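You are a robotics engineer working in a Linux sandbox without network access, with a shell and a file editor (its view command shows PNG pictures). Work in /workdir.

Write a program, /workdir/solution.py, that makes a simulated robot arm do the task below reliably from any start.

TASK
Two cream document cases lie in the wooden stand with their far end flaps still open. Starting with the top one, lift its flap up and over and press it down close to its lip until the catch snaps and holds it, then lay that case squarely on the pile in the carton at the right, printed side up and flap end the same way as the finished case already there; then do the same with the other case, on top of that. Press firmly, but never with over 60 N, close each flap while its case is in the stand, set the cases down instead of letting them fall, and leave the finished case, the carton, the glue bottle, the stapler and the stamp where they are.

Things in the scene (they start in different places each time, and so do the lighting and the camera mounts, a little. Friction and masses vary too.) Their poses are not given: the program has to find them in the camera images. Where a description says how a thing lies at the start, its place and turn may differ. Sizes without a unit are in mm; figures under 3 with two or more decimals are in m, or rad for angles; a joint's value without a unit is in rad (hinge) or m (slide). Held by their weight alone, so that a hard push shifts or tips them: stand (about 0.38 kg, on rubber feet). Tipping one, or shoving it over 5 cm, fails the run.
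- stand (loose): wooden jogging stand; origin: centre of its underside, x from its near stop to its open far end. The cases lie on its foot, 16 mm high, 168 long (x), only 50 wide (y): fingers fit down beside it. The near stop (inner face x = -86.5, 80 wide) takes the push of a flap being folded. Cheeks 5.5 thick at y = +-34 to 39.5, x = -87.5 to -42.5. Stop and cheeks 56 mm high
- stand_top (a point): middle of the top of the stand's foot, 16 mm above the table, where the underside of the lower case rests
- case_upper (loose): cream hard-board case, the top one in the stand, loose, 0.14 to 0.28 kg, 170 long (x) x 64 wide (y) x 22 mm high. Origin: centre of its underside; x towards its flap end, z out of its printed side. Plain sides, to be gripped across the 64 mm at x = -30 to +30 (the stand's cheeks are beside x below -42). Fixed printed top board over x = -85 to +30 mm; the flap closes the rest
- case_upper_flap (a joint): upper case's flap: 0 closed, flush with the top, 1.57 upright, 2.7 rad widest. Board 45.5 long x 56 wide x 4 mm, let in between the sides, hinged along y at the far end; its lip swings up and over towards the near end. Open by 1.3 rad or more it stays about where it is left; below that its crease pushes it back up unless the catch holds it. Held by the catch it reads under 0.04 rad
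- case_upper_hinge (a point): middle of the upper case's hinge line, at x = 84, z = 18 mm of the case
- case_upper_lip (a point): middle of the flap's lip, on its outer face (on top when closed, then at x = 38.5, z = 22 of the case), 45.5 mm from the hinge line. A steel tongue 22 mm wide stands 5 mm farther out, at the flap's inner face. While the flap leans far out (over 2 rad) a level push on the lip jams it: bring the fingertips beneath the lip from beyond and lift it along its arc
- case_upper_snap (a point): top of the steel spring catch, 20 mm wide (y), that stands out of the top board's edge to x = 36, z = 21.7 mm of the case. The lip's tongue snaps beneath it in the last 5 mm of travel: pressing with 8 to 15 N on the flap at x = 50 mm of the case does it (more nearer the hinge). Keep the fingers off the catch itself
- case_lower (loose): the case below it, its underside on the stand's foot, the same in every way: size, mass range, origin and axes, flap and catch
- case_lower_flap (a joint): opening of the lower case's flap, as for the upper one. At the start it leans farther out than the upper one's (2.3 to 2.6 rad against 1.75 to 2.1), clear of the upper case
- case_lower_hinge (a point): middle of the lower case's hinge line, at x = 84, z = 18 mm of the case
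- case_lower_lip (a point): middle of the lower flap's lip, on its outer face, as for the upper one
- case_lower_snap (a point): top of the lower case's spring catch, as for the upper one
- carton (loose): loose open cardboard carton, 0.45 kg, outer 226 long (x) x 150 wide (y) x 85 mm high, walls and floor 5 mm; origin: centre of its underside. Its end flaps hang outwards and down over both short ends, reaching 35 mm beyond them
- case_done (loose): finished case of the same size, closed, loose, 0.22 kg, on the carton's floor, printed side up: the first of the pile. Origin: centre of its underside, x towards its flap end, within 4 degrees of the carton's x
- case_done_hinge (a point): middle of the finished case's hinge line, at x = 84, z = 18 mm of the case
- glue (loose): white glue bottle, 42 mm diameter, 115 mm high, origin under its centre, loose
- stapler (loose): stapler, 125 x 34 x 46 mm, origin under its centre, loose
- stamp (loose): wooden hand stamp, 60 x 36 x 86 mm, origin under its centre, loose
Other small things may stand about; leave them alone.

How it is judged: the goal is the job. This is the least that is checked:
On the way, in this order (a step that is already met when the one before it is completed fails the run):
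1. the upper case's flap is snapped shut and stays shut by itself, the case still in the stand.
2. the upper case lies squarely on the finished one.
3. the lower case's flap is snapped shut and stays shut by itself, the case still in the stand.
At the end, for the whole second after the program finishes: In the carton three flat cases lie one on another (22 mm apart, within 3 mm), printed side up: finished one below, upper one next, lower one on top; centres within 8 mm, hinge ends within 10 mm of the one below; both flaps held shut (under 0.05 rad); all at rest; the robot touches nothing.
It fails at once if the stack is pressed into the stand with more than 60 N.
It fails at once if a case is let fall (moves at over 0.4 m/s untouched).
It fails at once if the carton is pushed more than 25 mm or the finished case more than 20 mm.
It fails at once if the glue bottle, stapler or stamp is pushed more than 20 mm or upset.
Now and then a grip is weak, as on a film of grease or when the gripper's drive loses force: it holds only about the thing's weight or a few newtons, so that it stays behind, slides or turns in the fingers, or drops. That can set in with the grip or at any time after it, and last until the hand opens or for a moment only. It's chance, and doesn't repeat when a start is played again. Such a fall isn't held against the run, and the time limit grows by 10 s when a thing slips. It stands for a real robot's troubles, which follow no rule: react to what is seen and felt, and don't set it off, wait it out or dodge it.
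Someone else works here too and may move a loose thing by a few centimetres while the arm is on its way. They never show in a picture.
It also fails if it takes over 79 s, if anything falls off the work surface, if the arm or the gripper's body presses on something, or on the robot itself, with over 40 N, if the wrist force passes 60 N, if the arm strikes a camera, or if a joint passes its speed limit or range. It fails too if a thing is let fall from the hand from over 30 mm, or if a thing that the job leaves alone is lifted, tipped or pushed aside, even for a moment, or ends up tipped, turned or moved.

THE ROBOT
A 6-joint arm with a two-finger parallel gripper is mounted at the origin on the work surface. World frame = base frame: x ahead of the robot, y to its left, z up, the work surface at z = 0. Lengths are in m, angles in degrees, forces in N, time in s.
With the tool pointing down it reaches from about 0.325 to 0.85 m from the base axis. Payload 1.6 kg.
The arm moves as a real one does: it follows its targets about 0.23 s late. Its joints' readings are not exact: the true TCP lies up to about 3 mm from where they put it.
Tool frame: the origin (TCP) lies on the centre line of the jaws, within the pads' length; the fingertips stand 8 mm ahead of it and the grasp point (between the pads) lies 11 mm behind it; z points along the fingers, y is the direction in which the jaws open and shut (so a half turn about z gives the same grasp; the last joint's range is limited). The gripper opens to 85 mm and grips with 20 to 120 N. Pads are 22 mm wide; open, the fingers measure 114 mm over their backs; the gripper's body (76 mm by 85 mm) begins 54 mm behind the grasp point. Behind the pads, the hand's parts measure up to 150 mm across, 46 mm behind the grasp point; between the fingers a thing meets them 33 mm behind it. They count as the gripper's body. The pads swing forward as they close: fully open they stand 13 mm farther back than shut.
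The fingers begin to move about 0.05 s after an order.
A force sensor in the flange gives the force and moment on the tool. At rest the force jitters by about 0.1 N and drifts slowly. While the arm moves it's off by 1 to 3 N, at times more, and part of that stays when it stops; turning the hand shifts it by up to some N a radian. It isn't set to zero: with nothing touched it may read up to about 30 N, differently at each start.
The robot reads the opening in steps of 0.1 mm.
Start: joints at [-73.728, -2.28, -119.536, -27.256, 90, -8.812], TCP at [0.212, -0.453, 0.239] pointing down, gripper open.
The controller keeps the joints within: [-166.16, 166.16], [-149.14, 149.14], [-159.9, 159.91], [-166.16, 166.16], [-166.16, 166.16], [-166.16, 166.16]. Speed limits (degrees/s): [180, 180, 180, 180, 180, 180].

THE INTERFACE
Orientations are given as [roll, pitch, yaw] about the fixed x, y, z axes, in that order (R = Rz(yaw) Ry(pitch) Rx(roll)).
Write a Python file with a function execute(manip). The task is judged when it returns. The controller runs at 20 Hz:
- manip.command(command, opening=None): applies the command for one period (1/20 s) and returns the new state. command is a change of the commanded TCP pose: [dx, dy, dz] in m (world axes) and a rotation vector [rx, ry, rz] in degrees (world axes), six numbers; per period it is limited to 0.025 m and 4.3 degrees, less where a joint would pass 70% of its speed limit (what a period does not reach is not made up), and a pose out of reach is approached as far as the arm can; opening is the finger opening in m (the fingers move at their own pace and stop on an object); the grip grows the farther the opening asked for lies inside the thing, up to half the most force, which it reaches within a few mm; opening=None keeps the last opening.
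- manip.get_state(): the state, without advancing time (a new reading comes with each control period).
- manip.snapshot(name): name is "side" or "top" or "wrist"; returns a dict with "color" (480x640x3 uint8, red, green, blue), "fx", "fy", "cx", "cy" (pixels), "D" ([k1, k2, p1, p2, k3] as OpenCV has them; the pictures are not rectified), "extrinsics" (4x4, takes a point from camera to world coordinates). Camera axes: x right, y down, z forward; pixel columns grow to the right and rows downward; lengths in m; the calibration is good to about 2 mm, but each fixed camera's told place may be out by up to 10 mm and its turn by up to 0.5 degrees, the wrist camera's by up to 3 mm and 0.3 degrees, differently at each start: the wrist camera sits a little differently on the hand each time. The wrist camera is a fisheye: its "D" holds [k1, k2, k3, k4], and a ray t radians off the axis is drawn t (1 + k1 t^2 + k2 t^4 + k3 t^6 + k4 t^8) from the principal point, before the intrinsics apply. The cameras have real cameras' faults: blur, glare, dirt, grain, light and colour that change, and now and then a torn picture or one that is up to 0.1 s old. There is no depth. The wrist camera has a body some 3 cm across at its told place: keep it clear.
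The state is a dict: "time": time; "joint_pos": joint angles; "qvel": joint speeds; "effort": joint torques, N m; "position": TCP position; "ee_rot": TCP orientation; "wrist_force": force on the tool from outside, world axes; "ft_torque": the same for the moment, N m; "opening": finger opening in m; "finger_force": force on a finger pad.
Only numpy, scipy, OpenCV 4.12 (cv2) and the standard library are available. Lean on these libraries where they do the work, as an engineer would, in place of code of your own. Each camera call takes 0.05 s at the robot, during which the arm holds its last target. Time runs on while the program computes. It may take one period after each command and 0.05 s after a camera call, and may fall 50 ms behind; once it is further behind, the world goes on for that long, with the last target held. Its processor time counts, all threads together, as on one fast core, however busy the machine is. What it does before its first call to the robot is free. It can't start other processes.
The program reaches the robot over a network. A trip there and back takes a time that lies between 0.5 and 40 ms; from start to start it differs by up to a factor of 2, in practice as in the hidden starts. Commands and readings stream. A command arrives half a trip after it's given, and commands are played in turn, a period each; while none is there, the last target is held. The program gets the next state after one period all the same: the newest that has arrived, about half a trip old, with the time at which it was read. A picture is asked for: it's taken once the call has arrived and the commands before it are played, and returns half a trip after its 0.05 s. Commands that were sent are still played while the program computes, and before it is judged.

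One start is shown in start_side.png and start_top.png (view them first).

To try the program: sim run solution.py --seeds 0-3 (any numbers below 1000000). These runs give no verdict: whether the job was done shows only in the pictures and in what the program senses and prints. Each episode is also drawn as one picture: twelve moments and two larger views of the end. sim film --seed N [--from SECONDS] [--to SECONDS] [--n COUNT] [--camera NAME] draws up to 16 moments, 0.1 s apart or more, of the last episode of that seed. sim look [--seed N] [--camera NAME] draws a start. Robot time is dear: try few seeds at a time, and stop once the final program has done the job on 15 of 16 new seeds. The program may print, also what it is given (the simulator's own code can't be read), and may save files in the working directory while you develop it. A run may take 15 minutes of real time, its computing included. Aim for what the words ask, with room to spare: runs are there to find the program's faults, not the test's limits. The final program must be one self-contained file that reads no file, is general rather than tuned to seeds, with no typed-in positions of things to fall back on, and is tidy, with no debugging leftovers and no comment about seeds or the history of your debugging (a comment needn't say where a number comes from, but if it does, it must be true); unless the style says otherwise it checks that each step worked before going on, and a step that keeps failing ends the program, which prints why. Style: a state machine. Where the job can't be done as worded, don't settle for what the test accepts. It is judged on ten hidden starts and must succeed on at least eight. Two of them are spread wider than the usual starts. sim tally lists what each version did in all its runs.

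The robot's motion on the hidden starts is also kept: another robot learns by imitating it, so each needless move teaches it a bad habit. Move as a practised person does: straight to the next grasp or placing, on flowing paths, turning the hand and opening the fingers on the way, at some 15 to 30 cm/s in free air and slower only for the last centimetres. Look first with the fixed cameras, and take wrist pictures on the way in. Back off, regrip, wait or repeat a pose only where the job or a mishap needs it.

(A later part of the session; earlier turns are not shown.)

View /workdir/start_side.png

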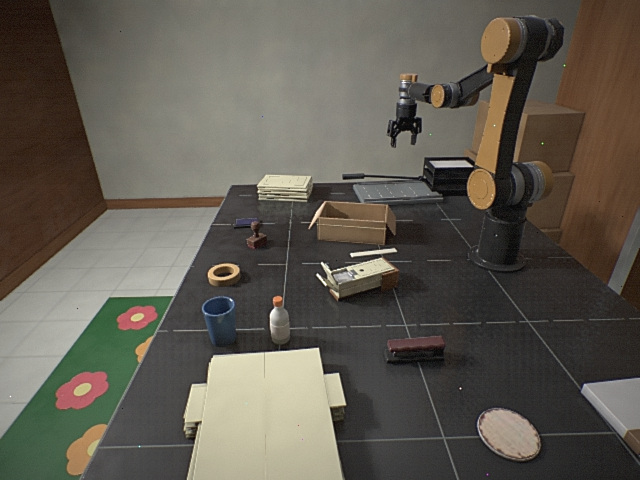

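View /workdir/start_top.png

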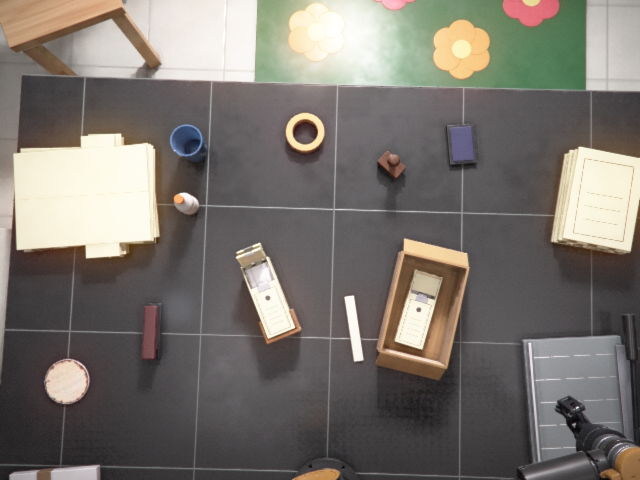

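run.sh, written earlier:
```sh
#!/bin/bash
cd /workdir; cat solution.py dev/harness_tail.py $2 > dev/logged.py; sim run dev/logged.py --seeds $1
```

```bash
cd /workdir && cat solution.py | sed -n 1,520p
```

```bash
cd /workdir && cat solution.py | sed -n 520,1100p
```

```bash
cd /workdir && cat dev/t10.py dev/run.sh dev/harness_tail.py dev/ed.py; ls -t data | head -30; sim tally | tail -30
```

```text
"""Snap the flaps of two document cases shut and pile the cases in the carton.

The overhead camera finds the things; wrist pictures taken on the way refine and follow them.
Job is the state machine. Lengths are in m, angles in rad, forces in N.

The "hand" frame is the tool frame turned over: origin at the TCP, z up, x towards the wrist
camera. A hand that holds a case squarely has the same axes as the case.
"""
from collections import Counter, deque
from dataclasses import dataclass
from enum import Enum, auto
from functools import lru_cache

import cv2
import numpy as np
from scipy import fft
from scipy.spatial.transform import Rotation

MM = 1e-3
PERIOD = 0.05

# The robot
START_TCP = (0.212, -0.453, 0.239)      # what the controller is holding at the start
INNER_REACH = 0.34                      # paths keep this far from the base axis
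WORK_CENTRE, WORK_REACH = 0.55, 0.45    # the square ahead of the robot that is searched for the things
TIP_SHUT = 8 * MM                       # fingertips below the TCP, shut
TIP_GRIPPING = 1.5 * MM                 # the same with a case between the pads
PAD_HALF_WIDTH = 11 * MM
FINGER_HALF_SPAN = 50 * MM              # over the fingers' backs, with a case between the pads
KNUCKLE_HALF_SPAN = 64.5 * MM           # the same over the knuckles
KNUCKLE_HEIGHT = 45 * MM                # their underside above the fingertips
WIDE_OPEN, PEEK_OPEN, GRIP_OPEN = 85 * MM, 55 * MM, 56 * MM

# The things
CASE_HALF_LENGTH, CASE_WIDTH, CASE_HEIGHT = 85 * MM, 64 * MM, 22 * MM
HINGE_X, HINGE_Z, FLAP_THICKNESS = 84 * MM, 18 * MM, 4 * MM
STAND_TOP = 16 * MM
CARTON_FLOOR, CARTON_RIM = 5 * MM, 85 * MM

# The work
FOLD_RADIUS = 36 * MM                   # where the fingertip bears on the flap, from the hinge
PRESS_FORCE = 20.0
TOUCH_FORCE = 5.0
BUMP_FORCE = 15.0
WEAK_GRIP = 30.0                        # a sound grip presses each pad with twice this
DEEP_GRIP, SHALLOW_GRIP = 17 * MM, 8 * MM
CARRY_HEIGHT = 110 * MM                 # underside of a carried case
HOVER = 2.5 * MM                        # the last stretch before a contact is gone by feel
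SQUARE_WITHIN = 4.5 * MM
MAX_TRIES = 4

# Path of the fingertips' inner edge from beyond and below the lip up to the upright flap,
# (x, z) in mm of the case. The lower flap leans farther out, so its lip is met lower down.
LIFT_UPPER_FLAP = [(119, 46), (109, 50), (98, 53)]
LIFT_LOWER_FLAP = [(135, 22), (127, 30), (121, 39), (114, 46), (106, 51), (97, 53.5)]


# --------------------------------------------------------------------------- poses

def pose(x=0.0, y=0.0, z=0.0, roll=0.0, pitch=0.0, yaw=0.0):
    """4x4 transform from a position and fixed-axis angles."""
    T = np.eye(4)
    T[:3, :3] = Rotation.from_euler("xyz", [roll, pitch, yaw]).as_matrix()
    T[:3, 3] = x, y, z
    return T


def coords(T):
    """The six numbers that pose() turns into T."""
    return np.r_[T[:3, 3], Rotation.from_matrix(T[:3, :3]).as_euler("xyz")]


def transform(T, points):
    return np.asarray(points) @ T[:3, :3].T + T[:3, 3]


def relative(A, B):
    """Pose B in the frame of pose A."""
    return np.linalg.solve(A, B)


def at_height(T, z):
    T = T.copy()
    T[2, 3] = z
    return T


def level(T):
    x, y, z, _, _, yaw = coords(T)
    return pose(x, y, z, yaw=yaw)


def tilt(T):
    return float(np.arccos(np.clip(T[2, 2], -1, 1)))


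def level_if_nearly(T):
    """Drop a tilt that is too small to be told from the camera's noise."""
    return level(T) if tilt(T) < 0.03 else T


def end_gap(A, B):
    """Largest sideways distance between the ends of two cases at these poses."""
    ends = [(CASE_HALF_LENGTH, 0, 0), (-CASE_HALF_LENGTH, 0, 0)]
    return np.linalg.norm((transform(A, ends) - transform(B, ends))[:, :2], axis=1).max()


def rectangle(near, far, half_width, z):
    """Closely spaced points around a level rectangle."""
    corners = np.array([(near, -half_width, z), (far, -half_width, z), (far, half_width, z), (near, half_width, z)])
    return np.linspace(corners, np.roll(corners, 1, axis=0), 50).reshape(-1, 3)


def fan(half_angle, step):
    """Angles from -half_angle to +half_angle, given in degrees."""
    return np.radians(np.arange(-half_angle, half_angle + 1, step))


# --------------------------------------------------------------------------- vision

SIDE, STEP, LINE = range(3)     # a face's outer edge, a step in brightness, a thin dark line


def stroke(a, b, kind, spacing):
    """Samples (x, y, normal x, normal y, kind) from a to b, in mm. Edges are brighter on their left."""
    a, b = np.array(a, float), np.array(b, float)
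    length = np.linalg.norm(b - a)
    count = max(2, round(length / spacing))
    points = a + np.outer((np.arange(count) + 0.5) / count, b - a)
    left = np.array([a[1] - b[1], b[0] - a[0]]) / length
    return np.c_[points * MM, np.tile(np.r_[left, kind], (count, 1))]


def dark_disc(x, y, radius, count):
    turn = np.arange(count) * 2 * np.pi / count
    out = np.c_[np.cos(turn), np.sin(turn)]
    return np.c_[([x, y] + radius * out) * MM, out, np.full(count, STEP)]


class Outline:
    """The edges and lines in a thing's top face, and the mix of colours that shows them best."""

    def __init__(self, height, channels, strokes):
        rows = np.vstack(strokes)
        self.height = height
        self.channels = channels
        self.points = np.c_[rows[:, :2], np.full(len(rows), height)]
        self.normals = np.c_[rows[:, 2:4], np.zeros(len(rows))]
        self.kinds = rows[:, 4].astype(int)
        self.radius = np.linalg.norm(rows[:, :2], axis=1).max()

    @lru_cache(maxsize=256)
    def spectrum(self, yaw, cell, half, size):
        """Conjugate spectrum of the template turned by yaw.

        Its layers are the expected gradient's x and y and a charge for each edge that is in view.
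        """
        edges = self.kinds != LINE
        turn = np.array([[np.cos(yaw), np.sin(yaw)], [-np.sin(yaw), np.cos(yaw)]])
        at = np.rint(self.points[edges, :2] @ turn / cell).astype(int) + half
        layers = np.c_[self.normals[edges, :2] @ turn, np.full(edges.sum(), -0.35)]
        image = np.zeros((size, size, 3), np.float32)
        np.add.at(image, (at[:, 1], at[:, 0]), layers / edges.sum())
        return fft.rfft2(np.moveaxis(image, 2, 0)).conj()


CASE_STROKES = [
    stroke((-83, -32), (83, -32), SIDE, 7), stroke((83, 32), (-83, 32), SIDE, 7),
    stroke((-85, 30), (-85, -30), SIDE, 3),
    stroke((30, -27), (30, -13), STEP, 2), stroke((30, 13), (30, 27), STEP, 2),
    dark_disc(-1, 0, 6, 20),
    stroke((-77, -25), (15, -25), LINE, 6), stroke((-77, 25), (15, 25), LINE, 6),
    stroke((-79, -21), (-79, 21), LINE, 5),
    stroke((17, -24), (17, -16), LINE, 3), stroke((17, 16), (17, 24), LINE, 3),
    *(stroke((x, -13), (x, 13), LINE, 7) for x in (-60, -48, -36, -24))]
FLAP_STROKES = [
    stroke((38.5, 27), (38.5, 13), STEP, 3), stroke((38.5, -13), (38.5, -27), STEP, 3),
    stroke((84.5, -30), (84.5, 30), SIDE, 6)]
CASE = Outline(CASE_HEIGHT, (0.0, 0.5, 0.5), CASE_STROKES)
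SHUT_CASE = Outline(CASE_HEIGHT, (0.0, 0.5, 0.5), CASE_STROKES + FLAP_STROKES)
CARTON = Outline(CARTON_RIM, (0.6, 0.4, 0.0), [
    stroke((-110, -75), (110, -75), SIDE, 7), stroke((110, 75), (-110, 75), SIDE, 7),
    stroke((105, -70), (-105, -70), STEP, 7), stroke((-105, 70), (105, 70), STEP, 7),
    stroke((108, 67), (108, -67), STEP, 3)])


@dataclass
class Sighting:
    pose: np.ndarray
    support: float      # share of the visible outline that the picture confirms
    spread: float       # uncertainty of the position, in multiples of one edge's uncertainty

    @property
    def good(self):
        return self.support > 0.55 and self.spread < 0.8


class View:
    """One picture with its calibration."""

    def __init__(self, shot, opening=None):
        self.shot = shot
        self.camera = np.array(shot["extrinsics"], float)
        self.greys = {}
        self.clear = np.zeros(shot["color"].shape[:2], np.uint8)
        self.clear[3:-3, 3:-3] = 1
        if opening is not None:     # wrist camera: blank out the fingers and the palm
            centre, gap = round(shot["cx"]), max(0, round(1300 * opening) - 4)
            self.clear[305:, :centre - gap] = self.clear[305:, centre + gap:] = 0
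            self.clear[430:] = 0

    def grey(self, channels):
        if channels not in self.greys:
            mixed = cv2.transform(self.shot["color"].astype(np.float32), np.float32([channels]))
            self.greys[channels] = cv2.GaussianBlur(mixed, (0, 0), 0.7)
        return self.greys[channels]

    def project(self, T, points):
        """Pixels of a 2-D array of points that are given in the frame T."""
        shot = self.shot
        x, y, z = cv2.split(cv2.transform(np.float32(points), relative(self.camera, T)[:3]))
        z = np.maximum(z, 1e-3)
        x, y = x / z, y / z
        r2 = x * x + y * y
        k = [float(value) for value in shot["D"]]
        if len(k) == 4:
            r = np.sqrt(r2) + 1e-9
            t = np.arctan(r)
            t2 = t * t
            gain = t * (1 + t2 * (k[0] + t2 * (k[1] + t2 * (k[2] + t2 * k[3])))) / r
        else:
            gain = 1 + r2 * (k[0] + r2 * (k[1] + r2 * k[4]))
        return np.float32(np.dstack([shot["fx"] * gain * x + shot["cx"], shot["fy"] * gain * y + shot["cy"]]))

    def sample(self, outline, T, points):
        """Brightness at those points, and whether each is in clear view."""
        pixels = self.project(T, points)
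        grey = cv2.remap(self.grey(outline.channels), pixels, None, cv2.INTER_LINEAR, borderMode=cv2.BORDER_REPLICATE)
        return grey, cv2.remap(self.clear, pixels, None, cv2.INTER_NEAREST) > 0

    def hide_case(self, T):
        """Blank out a case at this pose."""
        x, y, z = np.meshgrid(np.linspace(-88, 88, 9), [-35, 35], [0, 22])
        pixels = self.project(T, np.c_[x.ravel(), y.ravel(), z.ravel()][None] * MM)
        cv2.fillConvexPoly(self.clear, cv2.convexHull(pixels[0].astype(np.int32)), 0)

    def search(self, outline, guess, reach, yaws, cell=2.5 * MM, count=1):
        """The best (score, pose) matches in the guess's plane, within reach and turned by one of yaws."""
        half, margin = int(outline.radius / cell) + 1, int(reach / cell)
        axis = np.arange(-half - margin, half + margin + 1) * cell
        x, y = np.meshgrid(axis, axis)
        image, clear = self.sample(outline, guess, np.dstack([x, y, np.full_like(x, outline.height)]))
        image = cv2.GaussianBlur(image, (0, 0), 0.8)
        dx, dy = cv2.Sobel(image, -1, 1, 0) / 8, cv2.Sobel(image, -1, 0, 1) / 8
        gain = clear / (np.hypot(dx, dy) + 4)
        size = fft.next_fast_len(len(axis), real=True)
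        layers = fft.rfft2(np.float32([dx * gain, dy * gain, clear]), (size, size))
        products = np.array([(layers * outline.spectrum(yaw, cell, half, size)).sum(0) for yaw in yaws])
        scores = fft.irfft2(products, (size, size))[:, :2 * margin + 1, :2 * margin + 1]
        best, turn = scores.max(0), scores.argmax(0)
        found = []
        for _ in range(count):
            _, score, _, (i, j) = cv2.minMaxLoc(best)
            found.append((score, guess @ pose((i - margin) * cell, (j - margin) * cell, yaw=yaws[turn[j, i]])))
            cv2.circle(best, (i, j), int(0.03 / cell), -1, -1)
        return found

    def edge_offsets(self, outline, T, unit, span):
        """For each outline sample: how far its edge lies along the normal, its contrast, its visibility."""
        offsets = np.arange(-span - 2, span + 3) * unit
        tangents = outline.normals[:, [1, 0, 2]] * [-1, 1, 0]
        grid = (outline.points[:, None, None] + outline.normals[:, None, None] * offsets[:, None, None]
                + tangents[:, None, None] * np.array([[-1.2], [0], [1.2]]) * MM)
        values, clear = self.sample(outline, T, grid.reshape(len(grid), -1, 3))
        profile = np.sort(values.reshape(len(grid), -1, 3), axis=2)[..., 1]
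        rise = profile[:, 3:-1] - profile[:, 1:-3]
        dip = np.minimum(profile[:, 4:], profile[:, :-4]) - profile[:, 2:-2]
        response = np.where(outline.kinds[:, None] == LINE, dip, rise)
        nearness = 1 - 0.4 * np.linspace(-1, 1, response.shape[1]) ** 2
        peak = (response * nearness)[:, 1:-1].argmax(1) + 1
        before, top, after = (response[np.arange(len(grid)), peak + i] for i in (-1, 0, 1))
        shift = np.clip(0.5 * (after - before) / np.maximum(2 * top - before - after, 1e-3), -1, 1)
        return (peak + shift - span) * unit, np.maximum(top, 0), clear.all(1)

    def fit(self, outline, guess, free_height=4 * MM, free_tilt=1e-4):
        """Refine a pose until the outline lies on the picture's edges.

        free_height and free_tilt say how far height and tilt may be expected to differ from the guess.
        """
        pixel = np.linalg.norm(guess[:3, 3] - self.camera[:3, 3]) / self.shot["fx"]
        unit = max(0.8 * pixel, 0.5 * MM)
        stiffness = (unit / np.array([0.05, 0.05, free_height, free_tilt, free_tilt, 0.5])) ** 2
        T, moved = guess, np.zeros(6)
        for span in (max(3, round(4 * MM / unit)), 4, 3, 3):
            offset, contrast, seen = self.edge_offsets(outline, T, unit, span)
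            rays = outline.points - relative(T, self.camera)[:3, 3]
            slant = -np.sum(outline.normals * rays, axis=1) / rays[:, 2]
            # Where the side face below an edge shows, its lower edge would be mistaken for the upper.
            seen &= (outline.kinds != SIDE) | (slant * outline.height < 1.5 * unit)
            seen &= (outline.kinds != LINE) | (pixel < 1.2 * MM)
            lever = np.c_[outline.normals[:, :2], slant]
            jacobian = np.c_[lever, np.cross(outline.points, lever)]
            trust = seen * contrast ** 2 / (contrast ** 2 + 25)
            change = np.zeros(6)
            for width in (span, 0.5 * span, 1.0, 0.7):
                weight = trust / (1 + ((offset - jacobian @ change) / (width * unit)) ** 2) ** 2
                normal = jacobian.T @ (jacobian * weight[:, None]) + np.diag(stiffness)
                change = np.linalg.solve(normal, jacobian.T @ (weight * offset) - stiffness * moved)
            moved += change
            T = T @ pose(*change)
        confirmed = (np.abs(offset - jacobian @ change) < unit) & (contrast > 3)
        # Glare washes out the print before the edges, so lines count only where they are found.
        counted = seen & ((outline.kinds != LINE) | confirmed)
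        spread = np.sqrt(np.diag(np.linalg.inv(normal[:2, :2])).max())
        return Sighting(T, confirmed[counted].sum() / max(counted.sum(), 50), spread)

    def locate(self, outline, guess, reach=70 * MM, turn=20):
        """Sighting of a thing that lies level near the guess."""
        return self.fit(outline, self.search(outline, guess, reach, fan(turn, 4))[0][1])

    def locate_askew(self, guess, rolls, pitches, rises, reach, yaws):
        """Sighting of a shut case that may be tilted or lie higher or lower than the guess."""
        trials = [self.search(SHUT_CASE, guess @ pose(z=rise, roll=roll, pitch=pitch), reach, yaws)[0]
                  for roll in rolls for pitch in pitches for rise in rises]
        trials.sort(key=lambda trial: -trial[0])
        fits = [self.fit(SHUT_CASE, T, 10 * MM, 0.2) for _, T in trials[:4]]
        return self.fit(SHUT_CASE, max(fits, key=lambda fit: fit.support / max(fit.spread, 0.3)).pose, 10 * MM, 0.2)

    def flap_is_shut(self, case):
        """A shut flap is bright right behind the dark slot at the catch, and out to the case's sides."""
        def brightness(xs, ys):
            x, y = np.meshgrid(xs, np.r_[ys, -np.array(ys)])
            return np.median(self.sample(CASE, case, np.dstack([x * MM, y * MM, np.full_like(x, CASE_HEIGHT)]))[0])

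        beside_catch = np.arange(16.0, 27)
        board, slot, lip = (brightness([x, x + 1], beside_catch) for x in (27.5, 35.5, 40.0))
        margins = brightness(np.arange(41.0, 70), [25.5, 26, 26.5])
        return min(lip, margins) - slot > max(0.3 * (board - slot), 15)


class Track:
    """Running estimate of where a thing lies. It starts afresh when the thing has been moved."""

    def __init__(self, guess, weight=0.0):
        self.pose = guess
        self.weight = weight
        self.doubted = None

    def add(self, T, weight, lag):
        """Take in a sighting; lag is the (x, y) error it would have if the picture were an old one."""
        if self.weight and end_gap(T, self.pose) > 6 * MM:
            jump = (T - self.pose)[:2, 3]
            share = np.clip(jump @ lag / max(lag @ lag, 1e-9), 0, 1)
            repeated = self.doubted is not None and end_gap(T, self.doubted) < 6 * MM
            if np.linalg.norm(jump - share * lag) < 4 * MM and not repeated:
                self.doubted = T
                return
            self.weight = 0.0
        self.doubted = None
        self.weight = 0.7 * self.weight + weight
        self.pose = self.pose @ pose(*coords(relative(self.pose, T)) * weight / self.weight)


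# --------------------------------------------------------------------------- motion

class Move:
    """A timed path of the hand through waypoints (pose, speed on the way there, corner radius).

    Its end can be re-aimed while it is under way; the hand then eases over to the shifted path.
    """
    LEVER = np.array([1, 1, 1, 0.25, 0.25, 0.25])       # counts turning as distance
    ACCELERATION = 0.7

    def __init__(self, arm, waypoints, end_speed=0.0):
        speed = np.linalg.norm(arm.velocity * self.LEVER)
        marks = [(arm.target, speed, 0.0)]
        if speed > 0.03:        # flow on from the motion under way
            run = speed / self.ACCELERATION * 0.7
            marks.append((arm.target + arm.velocity * run, speed, speed * run))
        marks += [(coords(T), limit, radius) for T, limit, radius in waypoints]
        self.path, limits, self.passed = self.round_corners(marks)
        radii = np.linalg.norm(self.path[:, :2], axis=1)
        self.path[:, :2] *= np.maximum(1, min(INNER_REACH, radii[0], radii[-1]) / radii)[:, None]
        self.times = self.schedule(limits, speed, end_speed)
        self.clock, self.rate = 0.0, 1.0
        self.shift, self.wanted_shift = np.zeros(6), np.zeros(6)

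    def round_corners(self, marks):
        """Closely spaced path points, with the speed allowed and the number of marks passed at each."""
        points = np.array([mark[0] for mark in marks])
        legs = np.diff(points, axis=0)
        lengths = np.maximum(np.linalg.norm(legs * self.LEVER, axis=1), 1e-9)
        rows = [np.r_[points[0], marks[1][1], 0]]
        for i in range(1, len(points) - 1):
            radius = marks[i][2]
            enter = points[i] - legs[i - 1] * min(radius / lengths[i - 1], 1.0 if i == 1 else 0.5)
            leave = points[i] + legs[i] * min(radius / lengths[i], 1.0 if i == len(legs) - 1 else 0.5)
            for t in np.linspace(0, 1, 25):
                rows.append(np.r_[(1 - t) ** 2 * enter + 2 * t * (1 - t) * points[i] + t ** 2 * leave,
                                  (1 - t) * marks[i][1] + t * marks[i + 1][1], i - 1 + t])
        rows = np.array(rows + [np.r_[points[-1], marks[-1][1], len(legs) - 1]])
        along = np.r_[0, np.cumsum(np.linalg.norm(np.diff(rows[:, :6], axis=0) * self.LEVER, axis=1) + 1e-9)]
        even = np.linspace(0, along[-1], max(5, int(along[-1] / (1.5 * MM))))
        rows = np.column_stack([np.interp(even, along, column) for column in rows.T])
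        return rows[:, :6], rows[:, 6], rows[:, 7]

    def schedule(self, limits, start_speed, end_speed):
        """Time at each path point, within the speed limits and the acceleration."""
        steps = np.diff(self.path, axis=0) * self.LEVER
        ds = max(np.linalg.norm(steps, axis=1).mean(), 1e-7)
        bend = np.r_[0, np.linalg.norm(np.diff(steps, axis=0), axis=1) / ds ** 2, 0]
        speed = np.minimum(limits, np.sqrt(1.5 * self.ACCELERATION / (bend + 1e-6)))
        speed[0], speed[-1] = start_speed, end_speed
        reach = 2 * self.ACCELERATION * ds * np.arange(len(speed))
        squared = np.minimum(np.minimum.accumulate(speed ** 2 - reach) + reach,
                             np.minimum.accumulate((speed ** 2 + reach)[::-1])[::-1] - reach)
        speed = np.sqrt(np.maximum(squared, 1e-8))
        return np.r_[0, np.cumsum(2 * ds / (speed[1:] + speed[:-1]))]

    def aim(self, end):
        self.wanted_shift = coords(end) - self.path[-1]

    @property
    def corners_left(self):
        """How many corners lie ahead; the one being rounded counts in part."""
        return self.passed[-1] - np.interp(self.clock, self.times, self.passed)

    @property
    def off_course(self):
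        return np.linalg.norm((self.wanted_shift - self.shift) * self.LEVER)

    @property
    def done(self):
        return self.clock >= self.times[-1] and self.off_course < 0.5 * MM

    def advance(self, periods, wait=False):
        """The next hand target. Progress pauses while told to wait or while far off the re-aimed path."""
        self.rate += np.clip((0.0 if wait or self.off_course > 12 * MM else 1.0) - self.rate, -0.34, 0.25)
        self.clock += self.rate * periods * PERIOD
        self.shift = self.shift + (self.wanted_shift - self.shift) * min(0.35, 6 * MM / (self.off_course + 1e-9))
        return np.array([np.interp(self.clock, self.times, column) for column in self.path.T]) + self.shift


class Bump(Exception):
    """The hand met something where there should have been free air."""


class Arm:
    """The robot, commanded in hand coordinates (x, y, z, roll, pitch, yaw)."""
    TURN_OVER = pose(roll=np.pi)
    PICTURE_PERIODS = 1.6       # how long the target stands still for a picture
    UNLOAD_PERIODS = 12         # how long it may take to come off a contact

    def __init__(self, manip):
        self.manip = manip
        self.state = manip.get_state()
        self.target = np.r_[START_TCP, 0, 0, coords(self.hand)[5]]
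        self.told_mount = relative(self.hand, manip.snapshot("wrist")["extrinsics"])
        self.mount = self.told_mount        # the wrist camera in the hand's frame
        self.velocity = np.zeros(6)
        self.states = deque([self.state], maxlen=3)
        self.force_zero = np.array(self.state["wrist_force"])
        self.pressing = 0       # periods for which a contact that was made on purpose may still be felt
        self.last_picture = -np.inf
        self.catch_up = 0.0

    @property
    def hand(self):
        return pose(*self.state["position"], *np.radians(self.state["ee_rot"])) @ self.TURN_OVER

    @property
    def opening(self):
        return self.state["opening"]

    @property
    def hand_velocity(self):
        old = self.states[0]
        return (self.state["position"] - old["position"]) / max(self.state["time"] - old["time"], PERIOD)

    @property
    def force(self):
        return self.state["wrist_force"] - self.force_zero

    def expect_contact(self):
        self.velocity, self.pressing = np.zeros(6), self.UNLOAD_PERIODS

    def picture_due(self, interval):
        return self.state["time"] - self.last_picture > interval

    def command(self, target, opening=None, periods=1.0):
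        """One control period towards target, in a step that the controller will not cut short."""
        change = target - self.target
        change /= max(1.0, np.linalg.norm(change[:3]) / (22 * MM), np.linalg.norm(change[3:]) / np.radians(4))
        old, new = Rotation.from_euler("xyz", [self.target[3:], (self.target + change)[3:]])
        self.state = self.manip.command(np.r_[change[:3], (new * old.inv()).as_rotvec(degrees=True)], opening)
        self.states.append(self.state)
        self.target = self.target + change
        self.velocity = change / (periods * PERIOD)

    def advance(self, move, opening=None, wait=False, lead=0.0):
        """One period along a move; backs off and raises Bump on an unexpected force."""
        periods, self.catch_up = 1 + lead + self.catch_up, lead
        self.command(move.advance(periods, wait), opening, periods)
        push = np.linalg.norm(self.force)
        if self.pressing:
            self.pressing = self.pressing - 1 if push > TOUCH_FORCE else 0
        elif push > BUMP_FORCE and np.linalg.norm(self.states[-2]["wrist_force"] - self.force_zero) > TOUCH_FORCE:
            away = coords(self.hand) + np.r_[5 * MM * self.force / push, 0, 0, 0]
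            for _ in range(8):
                self.command(away)
            self.expect_contact()
            raise Bump
        if not self.pressing:       # the sensor's zero wanders as the arm moves
            self.force_zero += 0.08 * np.clip(self.force, -3, 3)

    def run(self, waypoints, opening=None, feel=True):
        """A whole move; without feel, contact is expected all the way."""
        move = Move(self, waypoints)
        while not move.done:
            if not feel:
```

```text
            if not feel:
                self.expect_contact()
            self.advance(move, opening)
        self.velocity = np.zeros(6)

    def settle(self, opening=None):
        """Hold the target until the hand has come to rest."""
        for _ in range(20):
            self.command(self.target, opening)
            if np.linalg.norm(self.hand_velocity) < 0.008:
                return

    def look(self, move=None):
        """A wrist picture. In a move, the steps before and after it make up for the pause."""
        if move is not None:
            self.advance(move, wait=move.rate < 0.3, lead=self.PICTURE_PERIODS / 2)
        shot = self.manip.snapshot("wrist")
        self.last_picture = self.state["time"]
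        shot = dict(shot, extrinsics=shot["extrinsics"] @ relative(self.told_mount, self.mount))
        return View(shot, min(self.opening, self.manip.get_state()["opening"]))

    def push_down(self, force, lead, lowest):
        """Sink until the wrist feels force, then ease off; returns that TCP height, or None at lowest.

        The arm yields like a spring, so keeping the target only lead below the hand bounds the force.
        """
        touched = None
        for _ in range(80):
            height = self.state["position"][2]
            stalled = abs(self.hand_velocity[2]) < 0.003
            if self.force[2] > force + (0 if stalled else 10):      # the sensor is less sure in motion
                touched = height
            if touched is not None or height < lowest:
                break
            target = self.target.copy()
            target[2] = min(target[2] - (0.25 * MM if stalled else 0), height - lead)
            self.command(target)
        self.command(np.r_[self.target[:2], height, self.target[3:]])
        self.expect_contact()
        return touched

    def set_fingers(self, opening, target):
        """Move the fingers until they arrive or stop on something, easing the hand to target meanwhile."""
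        for tick in range(30):
            before = self.opening
            self.command(self.target + 0.5 * (target - self.target), opening)
            if abs(self.opening - opening) < 1.5 * MM or (tick > 1 and abs(self.opening - before) < 0.15 * MM):
                break
        self.velocity = np.zeros(6)


# --------------------------------------------------------------------------- the job

class State(Enum):
    SURVEY = auto()
    REACH_FLAP = auto()
    FOLD_FLAP = auto()
    PRESS_FLAP = auto()
    REACH_CASE = auto()
    GRIP = auto()
    CARRY = auto()
    REGRIP = auto()
    SET_DOWN = auto()
    RELEASE = auto()
    INSPECT = auto()
    FIND_CASE = auto()
    SLIDE_CLEAR = auto()
    DONE = auto()
    FAILED = auto()


class Job:
    """The state machine: each state is a method of the same name that returns the next state."""

    def __init__(self, manip):
        self.manip = manip
        self.arm = Arm(manip)
        self.placed = 0             # cases laid on the pile so far
        self.flap_shut = False      # confirmed for the case being worked on
        self.case = None            # Track of that case
        self.stand = None           # where the cases lie in the stand
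        self.pile = None            # Track of the pile's top case
        self.pile_seen = False      # whether that rests on wrist pictures of the pile itself
        self.carton_offsets = []    # measurements of the carton's pose in that case's frame
        self.grip_pose = None       # hand pose for gripping the case
        self.depth = DEEP_GRIP      # how far below its top the fingertips reach then
        self.in_hand = None         # the held case in the hand's frame
        self.lifted_from = None     # hand pose at which it was picked up, while it can still be put back
        self.calibrated = False     # whether the wrist camera's mounting has been checked
        self.tries = Counter()

    def run(self):
        state = State.SURVEY
        while state not in (State.DONE, State.FAILED):
            try:
                state = getattr(self, state.name.lower())()
            except Bump:
                state = self.after_bump(state)
        if state is State.DONE:
            print("Done: both cases are shut and lie squarely on the pile.")

    def retry(self, trouble, state):
        """Go on with state, unless this trouble keeps coming back."""
        self.tries[trouble] += 1
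        if self.tries[trouble] >= MAX_TRIES:
            return self.give_up(f"{trouble}, {MAX_TRIES} times")
        print(f"{self.arm.state['time']:.1f} s: {trouble}; trying again")
        return state

    def give_up(self, reason):
        print(f"Stopped at the {('upper', 'lower')[self.placed]} case: {reason}.")
        return State.FAILED

    def after_bump(self, state):
        if state is State.CARRY:
            self.lifted_from = None
            return self.retry("the carried case met something", State.CARRY)
        return self.retry("the hand met something", State.FIND_CASE if self.flap_shut else State.REACH_FLAP)

    # ----- what is known about the scene

    @property
    def pile_top(self):
        """Pose of the pile's top case."""
        return at_height(self.pile.pose, CARTON_FLOOR + self.placed * CASE_HEIGHT)

    @property
    def carton_offset(self):
        """The carton in the frame of the pile's top case; wrist measurements supersede the overhead one."""
        return pose(*np.median([coords(T) for T in self.carton_offsets[1:] or self.carton_offsets], axis=0))

    @property
    def carton(self):
        return at_height(self.pile.pose @ self.carton_offset, 0)

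    @property
    def place(self):
        """Where the case being worked on belongs."""
        return self.pile_top @ pose(z=CASE_HEIGHT)

    @property
    def height_in_stand(self):
        return STAND_TOP + (1 - self.placed) * CASE_HEIGHT

    @property
    def holding(self):
        return -5 * MM < self.arm.opening - CASE_WIDTH < 3 * MM

    def hand_over(self, T, sideways):
        """Whether the wrist camera has a fair view of a thing at T."""
        ahead, left, _ = relative(self.arm.hand, T)[:3, 3]
        return -0.1 < ahead < 0.08 and abs(left) < sideways

    def note(self, track, T, view):
        """Add a wrist sighting to a track; those taken slowly and from straight above count most."""
        lag = 0.11 * self.arm.hand_velocity[:2]
        sideways = relative(T, view.camera)[1, 3]
        track.add(T, 1 / (1 + (sideways / 0.06) ** 2 + lag @ lag / 0.015 ** 2), lag)

    def watch_pile(self, view):
        """Find the pile itself, and the carton around it."""
        top = view.locate(SHUT_CASE, self.pile_top)
        if top.good and top.support > 0.65:
            self.note(self.pile, top.pose, view)
            self.pile_seen = True
            rim = view.locate(CARTON, at_height(top.pose @ self.carton_offset, 0), 15 * MM, 4)
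            if rim.good and rim.support > 0.75 and rim.spread < 0.45:
                self.carton_offsets.append(relative(top.pose, rim.pose))

    def watch_carton(self, view):
        """With the pile hidden, see by the carton's rim whether it has been moved; false if unclear."""
        unmoved, found = view.fit(CARTON, self.carton), view.locate(CARTON, self.carton)
        clear = found.support > 0.7 and found.spread < 0.35
        moved = end_gap(found.pose, self.carton) > 6 * MM and found.support > unmoved.support + 0.12
        if clear and (moved or not self.pile_seen and end_gap(found.pose, unmoved.pose) < 2 * MM):
            self.note(self.pile, found.pose @ np.linalg.inv(self.carton_offset), view)
            self.pile_seen = self.pile_seen and self.pile.doubted is not None
            return self.pile.doubted is None
        if unmoved.support > 0.65:
            self.pile.doubted = None
        return unmoved.support > 0.65

    def finger_room(self, case, depth):
        """Free room (left, right) beside a hand that grips a case at this pose."""
        rims = [transform(self.carton, rectangle(-0.113 + wall, 0.113 - wall, 0.075 - wall, CARTON_RIM))
                for wall in (0, 5 * MM)]
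        if case[2, 3] < STAND_TOP / 2:      # it lies on the table, perhaps beside the stand
            rims.append(transform(at_height(self.stand, 0), rectangle(-0.092, 0.085, 0.033, 0.038)))
        x, y, z = transform(np.linalg.inv(case), np.vstack(rims)).T
        room = np.abs(y) - np.where(z > CASE_HEIGHT - depth + KNUCKLE_HEIGHT, KNUCKLE_HALF_SPAN, FINGER_HALF_SPAN)
        beside = (np.abs(x) < 18 * MM) & (z > CASE_HEIGHT - depth)
        return np.array([room[beside & (side * y > 0)].min(initial=1) for side in (1, -1)])

    def straddle(self, case, widest):
        """Opening and sideways shift of the hand that clear both the case and what stands beside it."""
        left, right = np.clip(self.finger_room(case, self.depth) - 2 * MM, 1.5 * MM, widest)
        return CASE_WIDTH + left + right, (left - right) / 2

    def fingertip_at(self, x, z):
        """Hand pose that puts the inner edge of the shut fingertips at (x, z) of the case in the stand."""
        return at_height(self.case.pose, self.height_in_stand) @ pose(x + PAD_HALF_WIDTH, 0, z + TIP_SHUT)

    def lifting_path(self):
        points = LIFT_LOWER_FLAP if self.placed else LIFT_UPPER_FLAP
        return [self.fingertip_at(x * MM, z * MM) for x, z in points]

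    # ----- states

    def survey(self):
        """Find the two cases that show from overhead; the finished one is that with a carton around it."""
        view = View(self.manip.snapshot("top"))
        matches = view.search(CASE, pose(WORK_CENTRE, 0, STAND_TOP), WORK_REACH, fan(75, 5), 5 * MM, count=2)
        if min(score for score, _ in matches) < 0.25:
            return self.retry("the overhead picture does not show two cases", State.SURVEY)
        cases = [T for _, T in matches]
        rims = [view.search(CARTON, at_height(T, 0), 25 * MM, fan(8, 2))[0] for T in cases]
        done = int(rims[1][0] > rims[0][0])
        self.pile = Track(view.locate(SHUT_CASE, at_height(cases[done], CARTON_FLOOR), 15 * MM, 4).pose)
        self.carton_offsets = [relative(self.pile.pose, view.fit(CARTON, rims[done][1], 1e-4).pose)]
        self.case = Track(view.locate(CASE, at_height(cases[1 - done], self.height_in_stand), 15 * MM, 4).pose)
        return State.REACH_FLAP

    def reach_flap(self):
        """Sweep in over the case, looking at it, and bring the shut fingertips down beyond the lip."""
        arm = self.arm
        self.case = Track(at_height(self.case.pose, self.height_in_stand))
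        start = self.lifting_path()[0]
        over = at_height(self.case.pose, 0.17)
        waypoints = [(over @ pose(x=0.02), 0.25, 0.12), (at_height(start, 0.15), 0.2, 0.045), (start, 0.14, 0)]
        if arm.target[2] < 0.12:
            waypoints.insert(0, (at_height(pose(*arm.target), 0.16), 0.15, 0.03))
        move, sightings, misses = Move(arm, waypoints), 0, 0
        while not move.done:
            unsure = move.corners_left < 0.8 and (sightings < 2 or self.case.doubted is not None)
            descending = move.corners_left < 0.6 and not unsure
            if not descending and arm.picture_due(0.22):
                if unsure or self.hand_over(self.case.pose, 0.13):
                    view = arm.look(move)
                    sighting = view.locate(CASE, at_height(self.case.pose, self.height_in_stand))
                    sightings, misses = sightings + sighting.good, misses + (not sighting.good)
                    if sighting.good:
                        self.note(self.case, sighting.pose, view)
                        move.aim(self.lifting_path()[0])
                    if misses > 6:
                        return self.retry("the case in the stand cannot be made out", State.REACH_FLAP)
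                elif not self.placed and self.hand_over(self.pile.pose, 0.12):
                    self.watch_pile(arm.look(move))
            aloft = arm.state["position"][2] > 0.1
            arm.advance(move, 0.0 if descending else PEEK_OPEN if aloft else None, wait=unsure)
        self.stand = self.case.pose
        return State.FOLD_FLAP

    def fold_flap(self):
        """Lift the lip along its arc and lay the flap over until the tongue nears the catch."""
        path = self.lifting_path()[1:]
        for angle in np.linspace(np.pi / 2, 0.12, 7):
            path.append(self.fingertip_at(HINGE_X - FOLD_RADIUS * np.cos(angle) + FLAP_THICKNESS * np.sin(angle),
                                          HINGE_Z + FOLD_RADIUS * np.sin(angle) + FLAP_THICKNESS * np.cos(angle)))
        self.arm.velocity = np.zeros(6)     # the path turns back up here
        self.arm.run([(T, 0.08, 0.01) for T in path], 0.0)
        return State.PRESS_FLAP

    def press_flap(self):
        """Press near the lip, harder than the catch needs, and check that the flap went all the way."""
        arm = self.arm
        flush = self.height_in_stand + CASE_HEIGHT + TIP_SHUT
        height = arm.push_down(PRESS_FORCE, 3 * MM, flush - 7 * MM)
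        if height is None or height > flush + 6 * MM:
            return self.retry("the flap did not go down flush", State.REACH_FLAP)
        self.case.pose = at_height(self.case.pose, height - TIP_SHUT - CASE_HEIGHT)
        return State.REACH_CASE

    def plan_grip(self):
        """Set the grip pose; return the opening and the hand pose from which to close on it."""
        case = self.case.pose
        # Close to a wall, a higher grip keeps the knuckles above the carton's rim.
        room = min(*self.finger_room(self.place, DEEP_GRIP), *self.finger_room(case, DEEP_GRIP))
        self.depth = DEEP_GRIP if room > 3 * MM else SHALLOW_GRIP
        self.grip_pose = case @ pose(z=CASE_HEIGHT - self.depth + TIP_GRIPPING)
        opening, shift = self.straddle(case, 7 * MM)
        return opening, self.grip_pose @ pose(y=shift)

    def reach_case(self):
        """Open the fingers over the case's middle, see that its flap stays shut, and go down around it."""
        arm = self.arm
        opening, around = self.plan_grip()
        hover = CASE_HEIGHT + 20 * MM - relative(self.case.pose, around)[2, 3]
        if self.flap_shut:      # coming down from a look for a case that slipped
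            first, speed = around @ pose(z=0.12 - around[2, 3]), 0.15
        else:
            first, speed = pose(*arm.target) @ pose(z=14 * MM), 0.08
        move = Move(arm, [(first, speed, 0.012), (around @ pose(z=hover), speed, 0.012), (around, 0.08, 0)])
        looks = 0
        while not move.done:
            near = np.linalg.norm(arm.target[:3] - around[:3, 3]) < hover + 3 * MM
            if not self.flap_shut and arm.opening > PEEK_OPEN and arm.picture_due(0.15):
                view = arm.look(move)
                sighting, looks = view.locate(CASE, self.case.pose, 40 * MM, 12), looks + 1
                if sighting.good and view.flap_is_shut(sighting.pose):
                    self.flap_shut = True
                    height = self.case.pose[2, 3]
                    self.note(self.case, sighting.pose, view)
                    self.case.pose = self.stand = at_height(self.case.pose, height)
                    opening, around = self.plan_grip()
                    move.aim(around)
                elif looks > 2:
                    return self.retry("the flap did not stay shut", State.REACH_FLAP)
            arm.advance(move, None if arm.pressing else opening,
                        wait=near and not (self.flap_shut and arm.opening > opening - 12 * MM))
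        while np.linalg.norm((arm.hand - around)[:3, 3]) > 6 * MM and np.linalg.norm(arm.hand_velocity) > 0.005:
            arm.advance(move)
        return State.GRIP

    def grip(self):
        """Close on the case and see how it sits between the pads."""
        arm = self.arm
        target = coords(self.grip_pose)
        arm.set_fingers(CASE_WIDTH + 2 * MM, target)
        for opening in np.linspace(CASE_WIDTH, CASE_WIDTH - 4 * MM, 3):     # the pads swing down as they close
            arm.command(target + [0, 0, 0.7 * MM, 0, 0, 0], opening)
        arm.set_fingers(GRIP_OPEN, arm.target)
        arm.expect_contact()
        if not self.holding:
            return self.retry("the fingers did not close on the case", State.FIND_CASE)
        self.in_hand = expected = relative(arm.hand, self.case.pose)
        if self.watch_held_case(arm.look()) and not self.calibrated:
            # The pads centre the case and the press has told its height: the rest is the camera's error.
            error = np.clip([0, self.in_hand[1, 3], (self.in_hand - expected)[2, 3]], -4 * MM, 4 * MM)
            arm.mount, self.in_hand = pose(*-error) @ arm.mount, pose(*-error) @ self.in_hand
            self.pile.weight *= 0.1
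        self.calibrated = True
        self.lifted_from = arm.target
        return State.CARRY

    def watch_held_case(self, view):
        """Update the case's pose in the hand, and blank it out of the view; false if it cannot be made out."""
        hand = view.camera @ np.linalg.inv(self.arm.mount)
        sighting = view.fit(SHUT_CASE, hand @ self.in_hand, 4 * MM, 0.03)
        if not sighting.good or sighting.support < 0.7:
            slipped = view.locate_askew(hand @ self.in_hand, [0], fan(24, 8), [0, -8 * MM], 15 * MM, [0])
            sighting = max(sighting, slipped, key=lambda candidate: candidate.support)
        if sighting.good:
            self.in_hand = level_if_nearly(relative(hand, sighting.pose))
        view.hide_case(hand @ self.in_hand)
        return sighting.good

    def hand_for(self, case):
        """Hand pose that puts the held case at this pose."""
        return case @ np.linalg.inv(self.in_hand)

    def carry(self):
        """Lift the case, take it over and lower it to just above the pile, watching it and the carton."""
        arm = self.arm
        lifted = at_height(level(arm.hand @ self.in_hand), CARRY_HEIGHT)
        end = self.place @ pose(z=HOVER)
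        move = Move(arm, [(self.hand_for(case), speed, radius) for case, speed, radius in (
            (lifted, 0.16, 0.04), (at_height(end, CARRY_HEIGHT), 0.24, 0.03),
            (end @ pose(z=0.02), 0.12, 0.01), (end, 0.05, 0))])
        confirmed, faded, misses = False, False, 0
        while not move.done:
            if not self.holding:
                return self.retry("the case slipped out of the fingers", State.FIND_CASE)
            if self.lifted_from is not None and arm.state["position"][2] > self.lifted_from[2] + 12 * MM:
                self.lifted_from = None
            faded |= arm.state["finger_force"] < WEAK_GRIP
            if faded and self.lifted_from is not None:
                return self.retry("the grip is weak", State.REGRIP)
            case = self.case.pose = arm.hand @ self.in_hand
            distance = np.linalg.norm((case - self.place)[:2, 3])
            aloft = case[2, 3] > 70 * MM
            in_sight = aloft and distance < 0.17
            pile_shows = in_sight and distance > 0.08
            if arm.picture_due(0.12 if pile_shows else 0.25 if in_sight or faded else 0.8):
                view = arm.look(move)
                self.watch_held_case(view)
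                if pile_shows:
                    self.watch_pile(view)
                elif in_sight:
                    confirmed = self.watch_carton(view)
                    misses = 0 if confirmed else misses + 1
                    confirmed |= misses > 3 and self.pile_seen
                    if misses > 8 and not confirmed:
                        return self.give_up("neither the pile nor the carton can be made out")
                if aloft or move.corners_left < 1:
                    move.aim(self.hand_for(self.place @ pose(z=HOVER)))
                faded = False
            arm.advance(move, wait=aloft and move.corners_left < 1.1 and not confirmed)
        return State.SET_DOWN

    def regrip(self):
        """The grip faded before the case was clear of its support: put it back and let go."""
        arm = self.arm
        arm.command(self.lifted_from)
        arm.settle()
        opening, shift = self.straddle(self.case.pose, 4 * MM)
        arm.set_fingers(opening, coords(self.grip_pose @ pose(y=shift)))
        self.case.pose = self.grip_pose @ self.in_hand
        return State.GRIP

    def set_down(self):
        """Lower the case until the pile bears it."""
        arm = self.arm
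        touched = arm.push_down(TOUCH_FORCE, HOVER, self.hand_for(self.place)[2, 3] - 7 * MM)
        if not self.holding:
            return self.retry("the case slipped out of the fingers", State.FIND_CASE)
        if touched is None:     # in a weak grip the case may have come to rest and slid up the pads
            self.watch_held_case(arm.look())
            if abs((arm.hand @ self.in_hand - self.place)[2, 3]) > 4 * MM:
                return self.retry("the pile was not felt under the case", State.CARRY)
        return State.RELEASE

    def release(self):
        arm = self.arm
        opening, shift = self.straddle(self.place, 4 * MM)
        arm.set_fingers(opening, coords(pose(*arm.target) @ pose(y=shift)))
        return State.INSPECT

    def lies_square(self, sighting):
        flat = abs((sighting.pose - self.place)[2, 3]) < 8 * MM and tilt(sighting.pose) < 0.06
        return sighting.good and flat and end_gap(sighting.pose, self.place) < SQUARE_WITHIN

    def inspect(self):
        """Rise out of the carton and see that the case lies flat, shut and square on the pile."""
        arm = self.arm
        start = pose(*arm.target)
        onward = 0.0 if self.placed else 0.15
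        move = Move(arm, [(at_height(start, start[2, 3] + 0.02), 0.1, 0.01), (at_height(level(start), 0.15), 0.18, 0)],
                    end_speed=onward)
        while not move.done:
            arm.advance(move)
        arm.velocity = np.array([0, 0, onward, 0, 0, 0])
        for _ in range(3):
            view = arm.look()
            self.watch_carton(view)
            case = view.fit(SHUT_CASE, view.locate(SHUT_CASE, self.place, 30 * MM, 8).pose, 5 * MM, 0.03)
            if self.pile.doubted is None and self.lies_square(case) and view.flap_is_shut(case.pose):
                return self.next_case(level(case.pose))
            arm.settle()
        return self.retry("the case does not lie squarely on the pile", State.FIND_CASE)

    def next_case(self, pile_top):
        if self.placed == 1:
            self.arm.settle()
            return State.DONE
        self.placed += 1
        self.carton_offsets = [relative(pile_top, self.carton)] * 2
        self.pile, self.pile_seen = Track(pile_top, weight=1.0), True
        self.case = Track(self.stand)
        self.flap_shut = False
        self.tries.clear()
        return State.REACH_FLAP

    def is_another_case(self, T):
        """Whether a case seen at T is the pile's top case or the one still waiting in the stand."""
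        others = [self.pile_top] + ([] if self.placed else [at_height(self.stand, STAND_TOP)])
        return any(end_gap(T, other) < 20 * MM and abs((T - other)[2, 3]) < 10 * MM for other in others)

    def spot_loose_case(self, view):
        """The best sighting of the case being worked on, wherever it has come to lie."""
        matches = [match for height in (0, 20 * MM, 40 * MM, 60 * MM) for match in view.search(
            SHUT_CASE, at_height(level(self.case.pose), height), 0.15, fan(90, 5), 3 * MM, count=2)]
        for _, guess in sorted(matches, key=lambda match: -match[0])[:6]:
            sighting = view.fit(SHUT_CASE, view.fit(SHUT_CASE, guess, 20 * MM, 0.1).pose, 20 * MM, 0.1)
            if sighting.support < 0.85:
                sighting = view.locate_askew(guess, fan(30, 15), fan(20, 10), [-10 * MM, 10 * MM], 15 * MM, fan(4, 4))
            if sighting.good and sighting.support > 0.7 and not self.is_another_case(sighting.pose):
                return sighting
        return None

    def find_case(self):
        """After a slip or a bad placing: rise, open the fingers and find the case again."""
        arm = self.arm
        arm.velocity = np.zeros(6)
        if arm.state["finger_force"] > TOUCH_FORCE and arm.opening > GRIP_OPEN:
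            arm.set_fingers(arm.opening + 6 * MM, arm.target)
        for height in (0.15, 0.23):
            move = Move(arm, [(at_height(pose(*arm.target), max(arm.target[2], 0.12)), 0.15, 0.02),
                              (at_height(level(self.case.pose), height), 0.2, 0)])
            while not move.done:
                arm.advance(move, WIDE_OPEN if arm.state["position"][2] > CARTON_RIM else None)
            arm.settle(WIDE_OPEN)
            view = arm.look()
            if self.hand_over(self.pile.pose, 0.08):
                self.watch_carton(view)
            sighting = self.spot_loose_case(view)
            if sighting is not None:
                break
        else:
            return self.retry("the case is nowhere to be seen printed side up", State.FIND_CASE)
        if not view.flap_is_shut(sighting.pose):
            return self.retry("the case's flap looks open", State.FIND_CASE)
        if self.lies_square(sighting):
            return self.next_case(level(sighting.pose))
        if tilt(sighting.pose) > np.radians(40):
            return self.give_up("it leans too steeply to be gripped")
        self.case = Track(level_if_nearly(sighting.pose))
        if self.finger_room(self.case.pose, SHALLOW_GRIP).min() < 2 * MM:
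            return self.retry("the fingers have no room beside the case", State.SLIDE_CLEAR)
        return State.REACH_CASE

    def slide_clear(self):
        """Draw the case away from what it lies next to, with the shut fingertips on its top board."""
        arm = self.arm
        left, right = self.finger_room(self.case.pose, SHALLOW_GRIP)
        away = 1 if right < left else -1
        spot = self.case.pose @ pose(y=away * 12 * MM, z=CASE_HEIGHT + TIP_SHUT + HOVER)
        arm.run([(at_height(spot, 0.12), 0.15, 0.015), (spot @ pose(z=0.02), 0.1, 0.005), (spot, 0.04, 0)], 0.0)
        height = arm.push_down(TOUCH_FORCE, HOVER, spot[2, 3] - 10 * MM)
        if height is not None:
            pressed = at_height(pose(*arm.target), height - 1 * MM)
            arm.run([(pressed, 0.03, 0), (pressed @ pose(y=away * (9 * MM - min(left, right))), 0.04, 0)], feel=False)
            arm.settle()
        return State.FIND_CASE


def execute(manip):
    cv2.setNumThreads(1)
    Job(manip).run()
```

```text
import sys,pickle,glob;sys.path.insert(0,'.')
from solution import *
# fold traces in the case frame as measured after the press
for fn in sys.argv[1:]:
    L=pickle.load(open(fn,'rb'));S=L['steps'];E=L['ev'];i=0
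    while i<len(S):
        if S[i][0]!='FOLD_FLAP': i+=1;continue
        j=i
        while S[j][0]=='FOLD_FLAP': j+=1
        t0=S[i][3]['time'];pre=[e for e in E if e[1]=='case' and e[3]>.6 and L['pics'][e[0]]['state']['time']<t0][-2];post=[e for e in E if e[1]=='case' and e[3]>.6 and L['pics'][e[0]]['state']['time']>t0]
        z0=.038 if pre[2][2,3]>.03 else .016;C=at_height(pre[2],z0);f0=np.mean([s[3]['wrist_force'] for s in S[i:i+5]],axis=0);row=''
        for s in S[i:j+2]:
            p=transform(np.linalg.inv(C),s[3]['position'])*1e3-[11,0,8];F=C[:3,:3].T@(s[3]['wrist_force']-f0)
            if 86<p[0]<126 and s[3]['finger_force']>0.05: row+=' %d,%d:%.1f'%(p[0],p[1+1],s[3]['finger_force'])
        print(fn[7:16],'U' if z0>.03 else 'L','dx %.1f'%(relative(C,post[0][2])[0,3]*1e3) if post else '',row)
        i=j
#!/bin/bash
cd /workdir; cat solution.py dev/harness_tail.py $2 > dev/logged.py; sim run dev/logged.py --seeds $1

# ---- development logging ----
import pickle as _pk, time as _tm, os as _os
_LOG={'steps':[],'pics':[],'ev':[]}
class _M:
    def __init__(s,m): s.m=m;s.job=None;s.st=''
    def get_state(s): return s.m.get_state()
    def command(s,c,o=None):
        c,o=_hook(s,c,o)
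        r=s.m.command(c,o);_LOG['steps'].append((s.st,np.array(c),o,dict(r),s.job.arm.target.copy()));return r
    def snapshot(s,n):
        p=s.m.snapshot(n);r=s.m.get_state();_LOG['pics'].append(dict(p,name=n,st=s.st,state=dict(r)));return p
def _hook(m,c,o): return c,o
_f=lambda T:' '.join('%.1f'%v for v in coords(T)*[1e3,1e3,1e3,57.3,57.3,57.3])
_fit=View.fit
def _fit2(self,o,g,*a,**k):
    r=_fit(self,o,g,*a,**k);nm={id(CASE):'case',id(SHUT_CASE):'shut',id(CARTON):'carton'}.get(id(o),'other')
    _LOG['ev'].append((len(_LOG['pics'])-1,nm,r.pose,r.support,r.spread));return r
View.fit=_fit2
def execute(manip):
    cv2.setNumThreads(1);m=_M(manip);job=Job(m);m.job=job;seq=[]
    for st in State:
        if hasattr(job,st.name.lower()):
            def wrap(fn,name):
                def g():
                    m.st=name;seq.append('%s@%.1f'%(name,job.arm.state['time']));return fn()
                return g
            setattr(job,st.name.lower(),wrap(getattr(job,st.name.lower()),st.name))
    key='%d'%int(_tm.time()*1000%1e9)
    try: job.run()
    except Exception:
        import traceback;print(traceback.format_exc())
    finally:
        print(' '.join(seq));print('log',key)
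        _pk.dump(_LOG,open(f'data/r_{key}.pkl','wb'))
        _summary(job)
_add=Track.add
def _add2(self,T,*a,**k):
    if end_gap(T,self.pose)>(0.006 if self.weight else 0.022): print('  jump t=%.1f %s w=%.1f'%(_LOG['pics'][-1]['state']['time'],_LOG['pics'][-1]['st'],self.weight),_f(relative(self.pose,T)))
    return _add(self,T,*a,**k)
Track.add=_add2
_padd=Job.next_case
def _nc(self,top):
    z=CARTON_FLOOR+self.placed*CASE_HEIGHT
    d=[relative(level(T),top) for i,nm,T,su,sp in _LOG['ev'] if nm=='shut' and i>1 and su>.65 and sp<.4 and abs(T[2,3]-z)<.008 and end_gap(T,self.pile_top)<.015 and _LOG['pics'][i]['st']!='GRIP']
    print('  direct',len(d),np.round(np.median([coords(q)[[0,1,5]] for q in d],axis=0)*[1e3,1e3,57.3],1) if d else '',end='')
    print('  placed: vs pile',_f(relative(self.pile.pose,top)),'| carton off',_f(self.carton_offset),len(self.carton_offsets));return _padd(self,top)
Job.next_case=_nc
def _summary(job):
    S=_LOG['steps'];out=[];i=0
    while i<len(S):
        j=i
        while j<len(S) and S[j][0]==S[i][0]: j+=1
        F=np.array([s[3]['wrist_force'] for s in S[i:j]])
        if S[i][0]=='FOLD_FLAP': f0=F[0]
        if S[i][0] in('FOLD_FLAP','PRESS_FLAP'): out.append('%s %.0f'%(S[i][0][:4],np.linalg.norm(F-f0,axis=1).max()))
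        if S[i][0]=='CARRY':
            f0=np.median(F[len(F)//2:],axis=0);ff=[s[3]['finger_force'] for s in S[i:j]]
            out.append('carry-end %.0f ff %.0f'%(np.linalg.norm(F[-15:]-f0,axis=1).max(),min(ff)))
        if S[i][0] in('SET_DOWN','RELEASE','INSPECT') and 'f0' in dir(): out.append('%s %.0f/%.0f'%(S[i][0][:3],np.linalg.norm((F-f0)[:,:2],axis=1).max(),(F-f0)[:,2].max()))
        i=j
    print('  '+', '.join(out),'| mount',np.round((job.arm.mount-job.arm.told_mount)[:3,3]*1e3,1),'| bad fits',sum(not(su>.55 and sp<.8) for _,_,_,su,sp in _LOG['ev']),'/',len(_LOG['ev']))
s=open('/workdir/solution.py').read()
def rep(a,b):
    global s
    assert s.count(a)==1,(s.count(a),a)
    s=s.replace(a,b)
def between(a,b,new):
    global s
    i=s.index(a);j=s.index(b,i);s=s[:i]+new+s[j:]
def save(): open('/workdir/solution.py','w').write(s)
r_223395661.pkl
r_223398542.pkl
r_223391203.pkl
r_223390224.pkl
r_223317086.pkl
r_223317207.pkl
r_223317129.pkl
r_223317193.pkl
r_223199273.pkl
r_222976689.pkl
r_222976625.pkl
r_222976484.pkl
r_222973519.pkl
r_222851011.pkl
r_222651958.pkl
r_222546739.pkl
r_222436403.pkl
r_222335339.pkl
r_222256525.pkl
r_222255556.pkl
r_222255317.pkl
r_222256634.pkl
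r_222089117.pkl
r_222089121.pkl
r_222088827.pkl
r_222085416.pkl
r_221857751.pkl
r_221857885.pkl
r_221855380.pkl
r_221857753.pkl
versions 1-3: 5 runs
version 4, dev/logged.py: 1 runs, on seeds 3; peak wrist force 25 N, highest fall 0 mm, largest shift of a thing to be left alone 0 mm
version 5, dev/logged.py: 4 runs, on seeds 6,11,45,68; peak wrist force 24 N, highest fall 0 mm, largest shift of a thing to be left alone 0 mm
version 6, dev/logged.py: 4 runs, on seeds 2,4,6,28; peak wrist force 25 N, highest fall 0 mm, largest shift of a thing to be left alone 0 mm
version 7, dev/logged.py: 4 runs, on seeds 100-103; peak wrist force 24 N, highest fall 0 mm, largest shift of a thing to be left alone 0 mm
version 8, dev/logged.py: 1 runs, on seeds 3; peak wrist force 25 N, highest fall 81 mm, largest shift of a thing to be left alone 2 mm
version 9, dev/logged.py: 1 runs, on seeds 100; peak wrist force 29 N, highest fall 73 mm, largest shift of a thing to be left alone 5 mm
version 10, dev/logged.py: 1 runs, on seeds 101; peak wrist force 24 N, highest fall 52 mm, largest shift of a thing to be left alone 5 mm
version 11, dev/logged.py: 1 runs, on seeds 102; peak wrist force 32 N, highest fall 50 mm, largest shift of a thing to be left alone 4 mm
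version 12, dev/logged.py: 1 runs, on seeds 102; peak wrist force 24 N, highest fall 65 mm, largest shift of a thing to be left alone 1 mm
version 13, dev/logged.py: 4 runs, on seeds 28,104-106; peak wrist force 26 N, highest fall 0 mm, largest shift of a thing to be left alone 0 mm
version 14, dev/logged.py: 1 runs, on seeds 107; peak wrist force 25 N, highest fall 0 mm, largest shift of a thing to be left alone 0 mm
version 15, dev/logged.py: 8 runs, on seeds 110-117; peak wrist force 25 N, highest fall 0 mm, largest shift of a thing to be left alone 0 mm
The program as it stands hasn't run.
```

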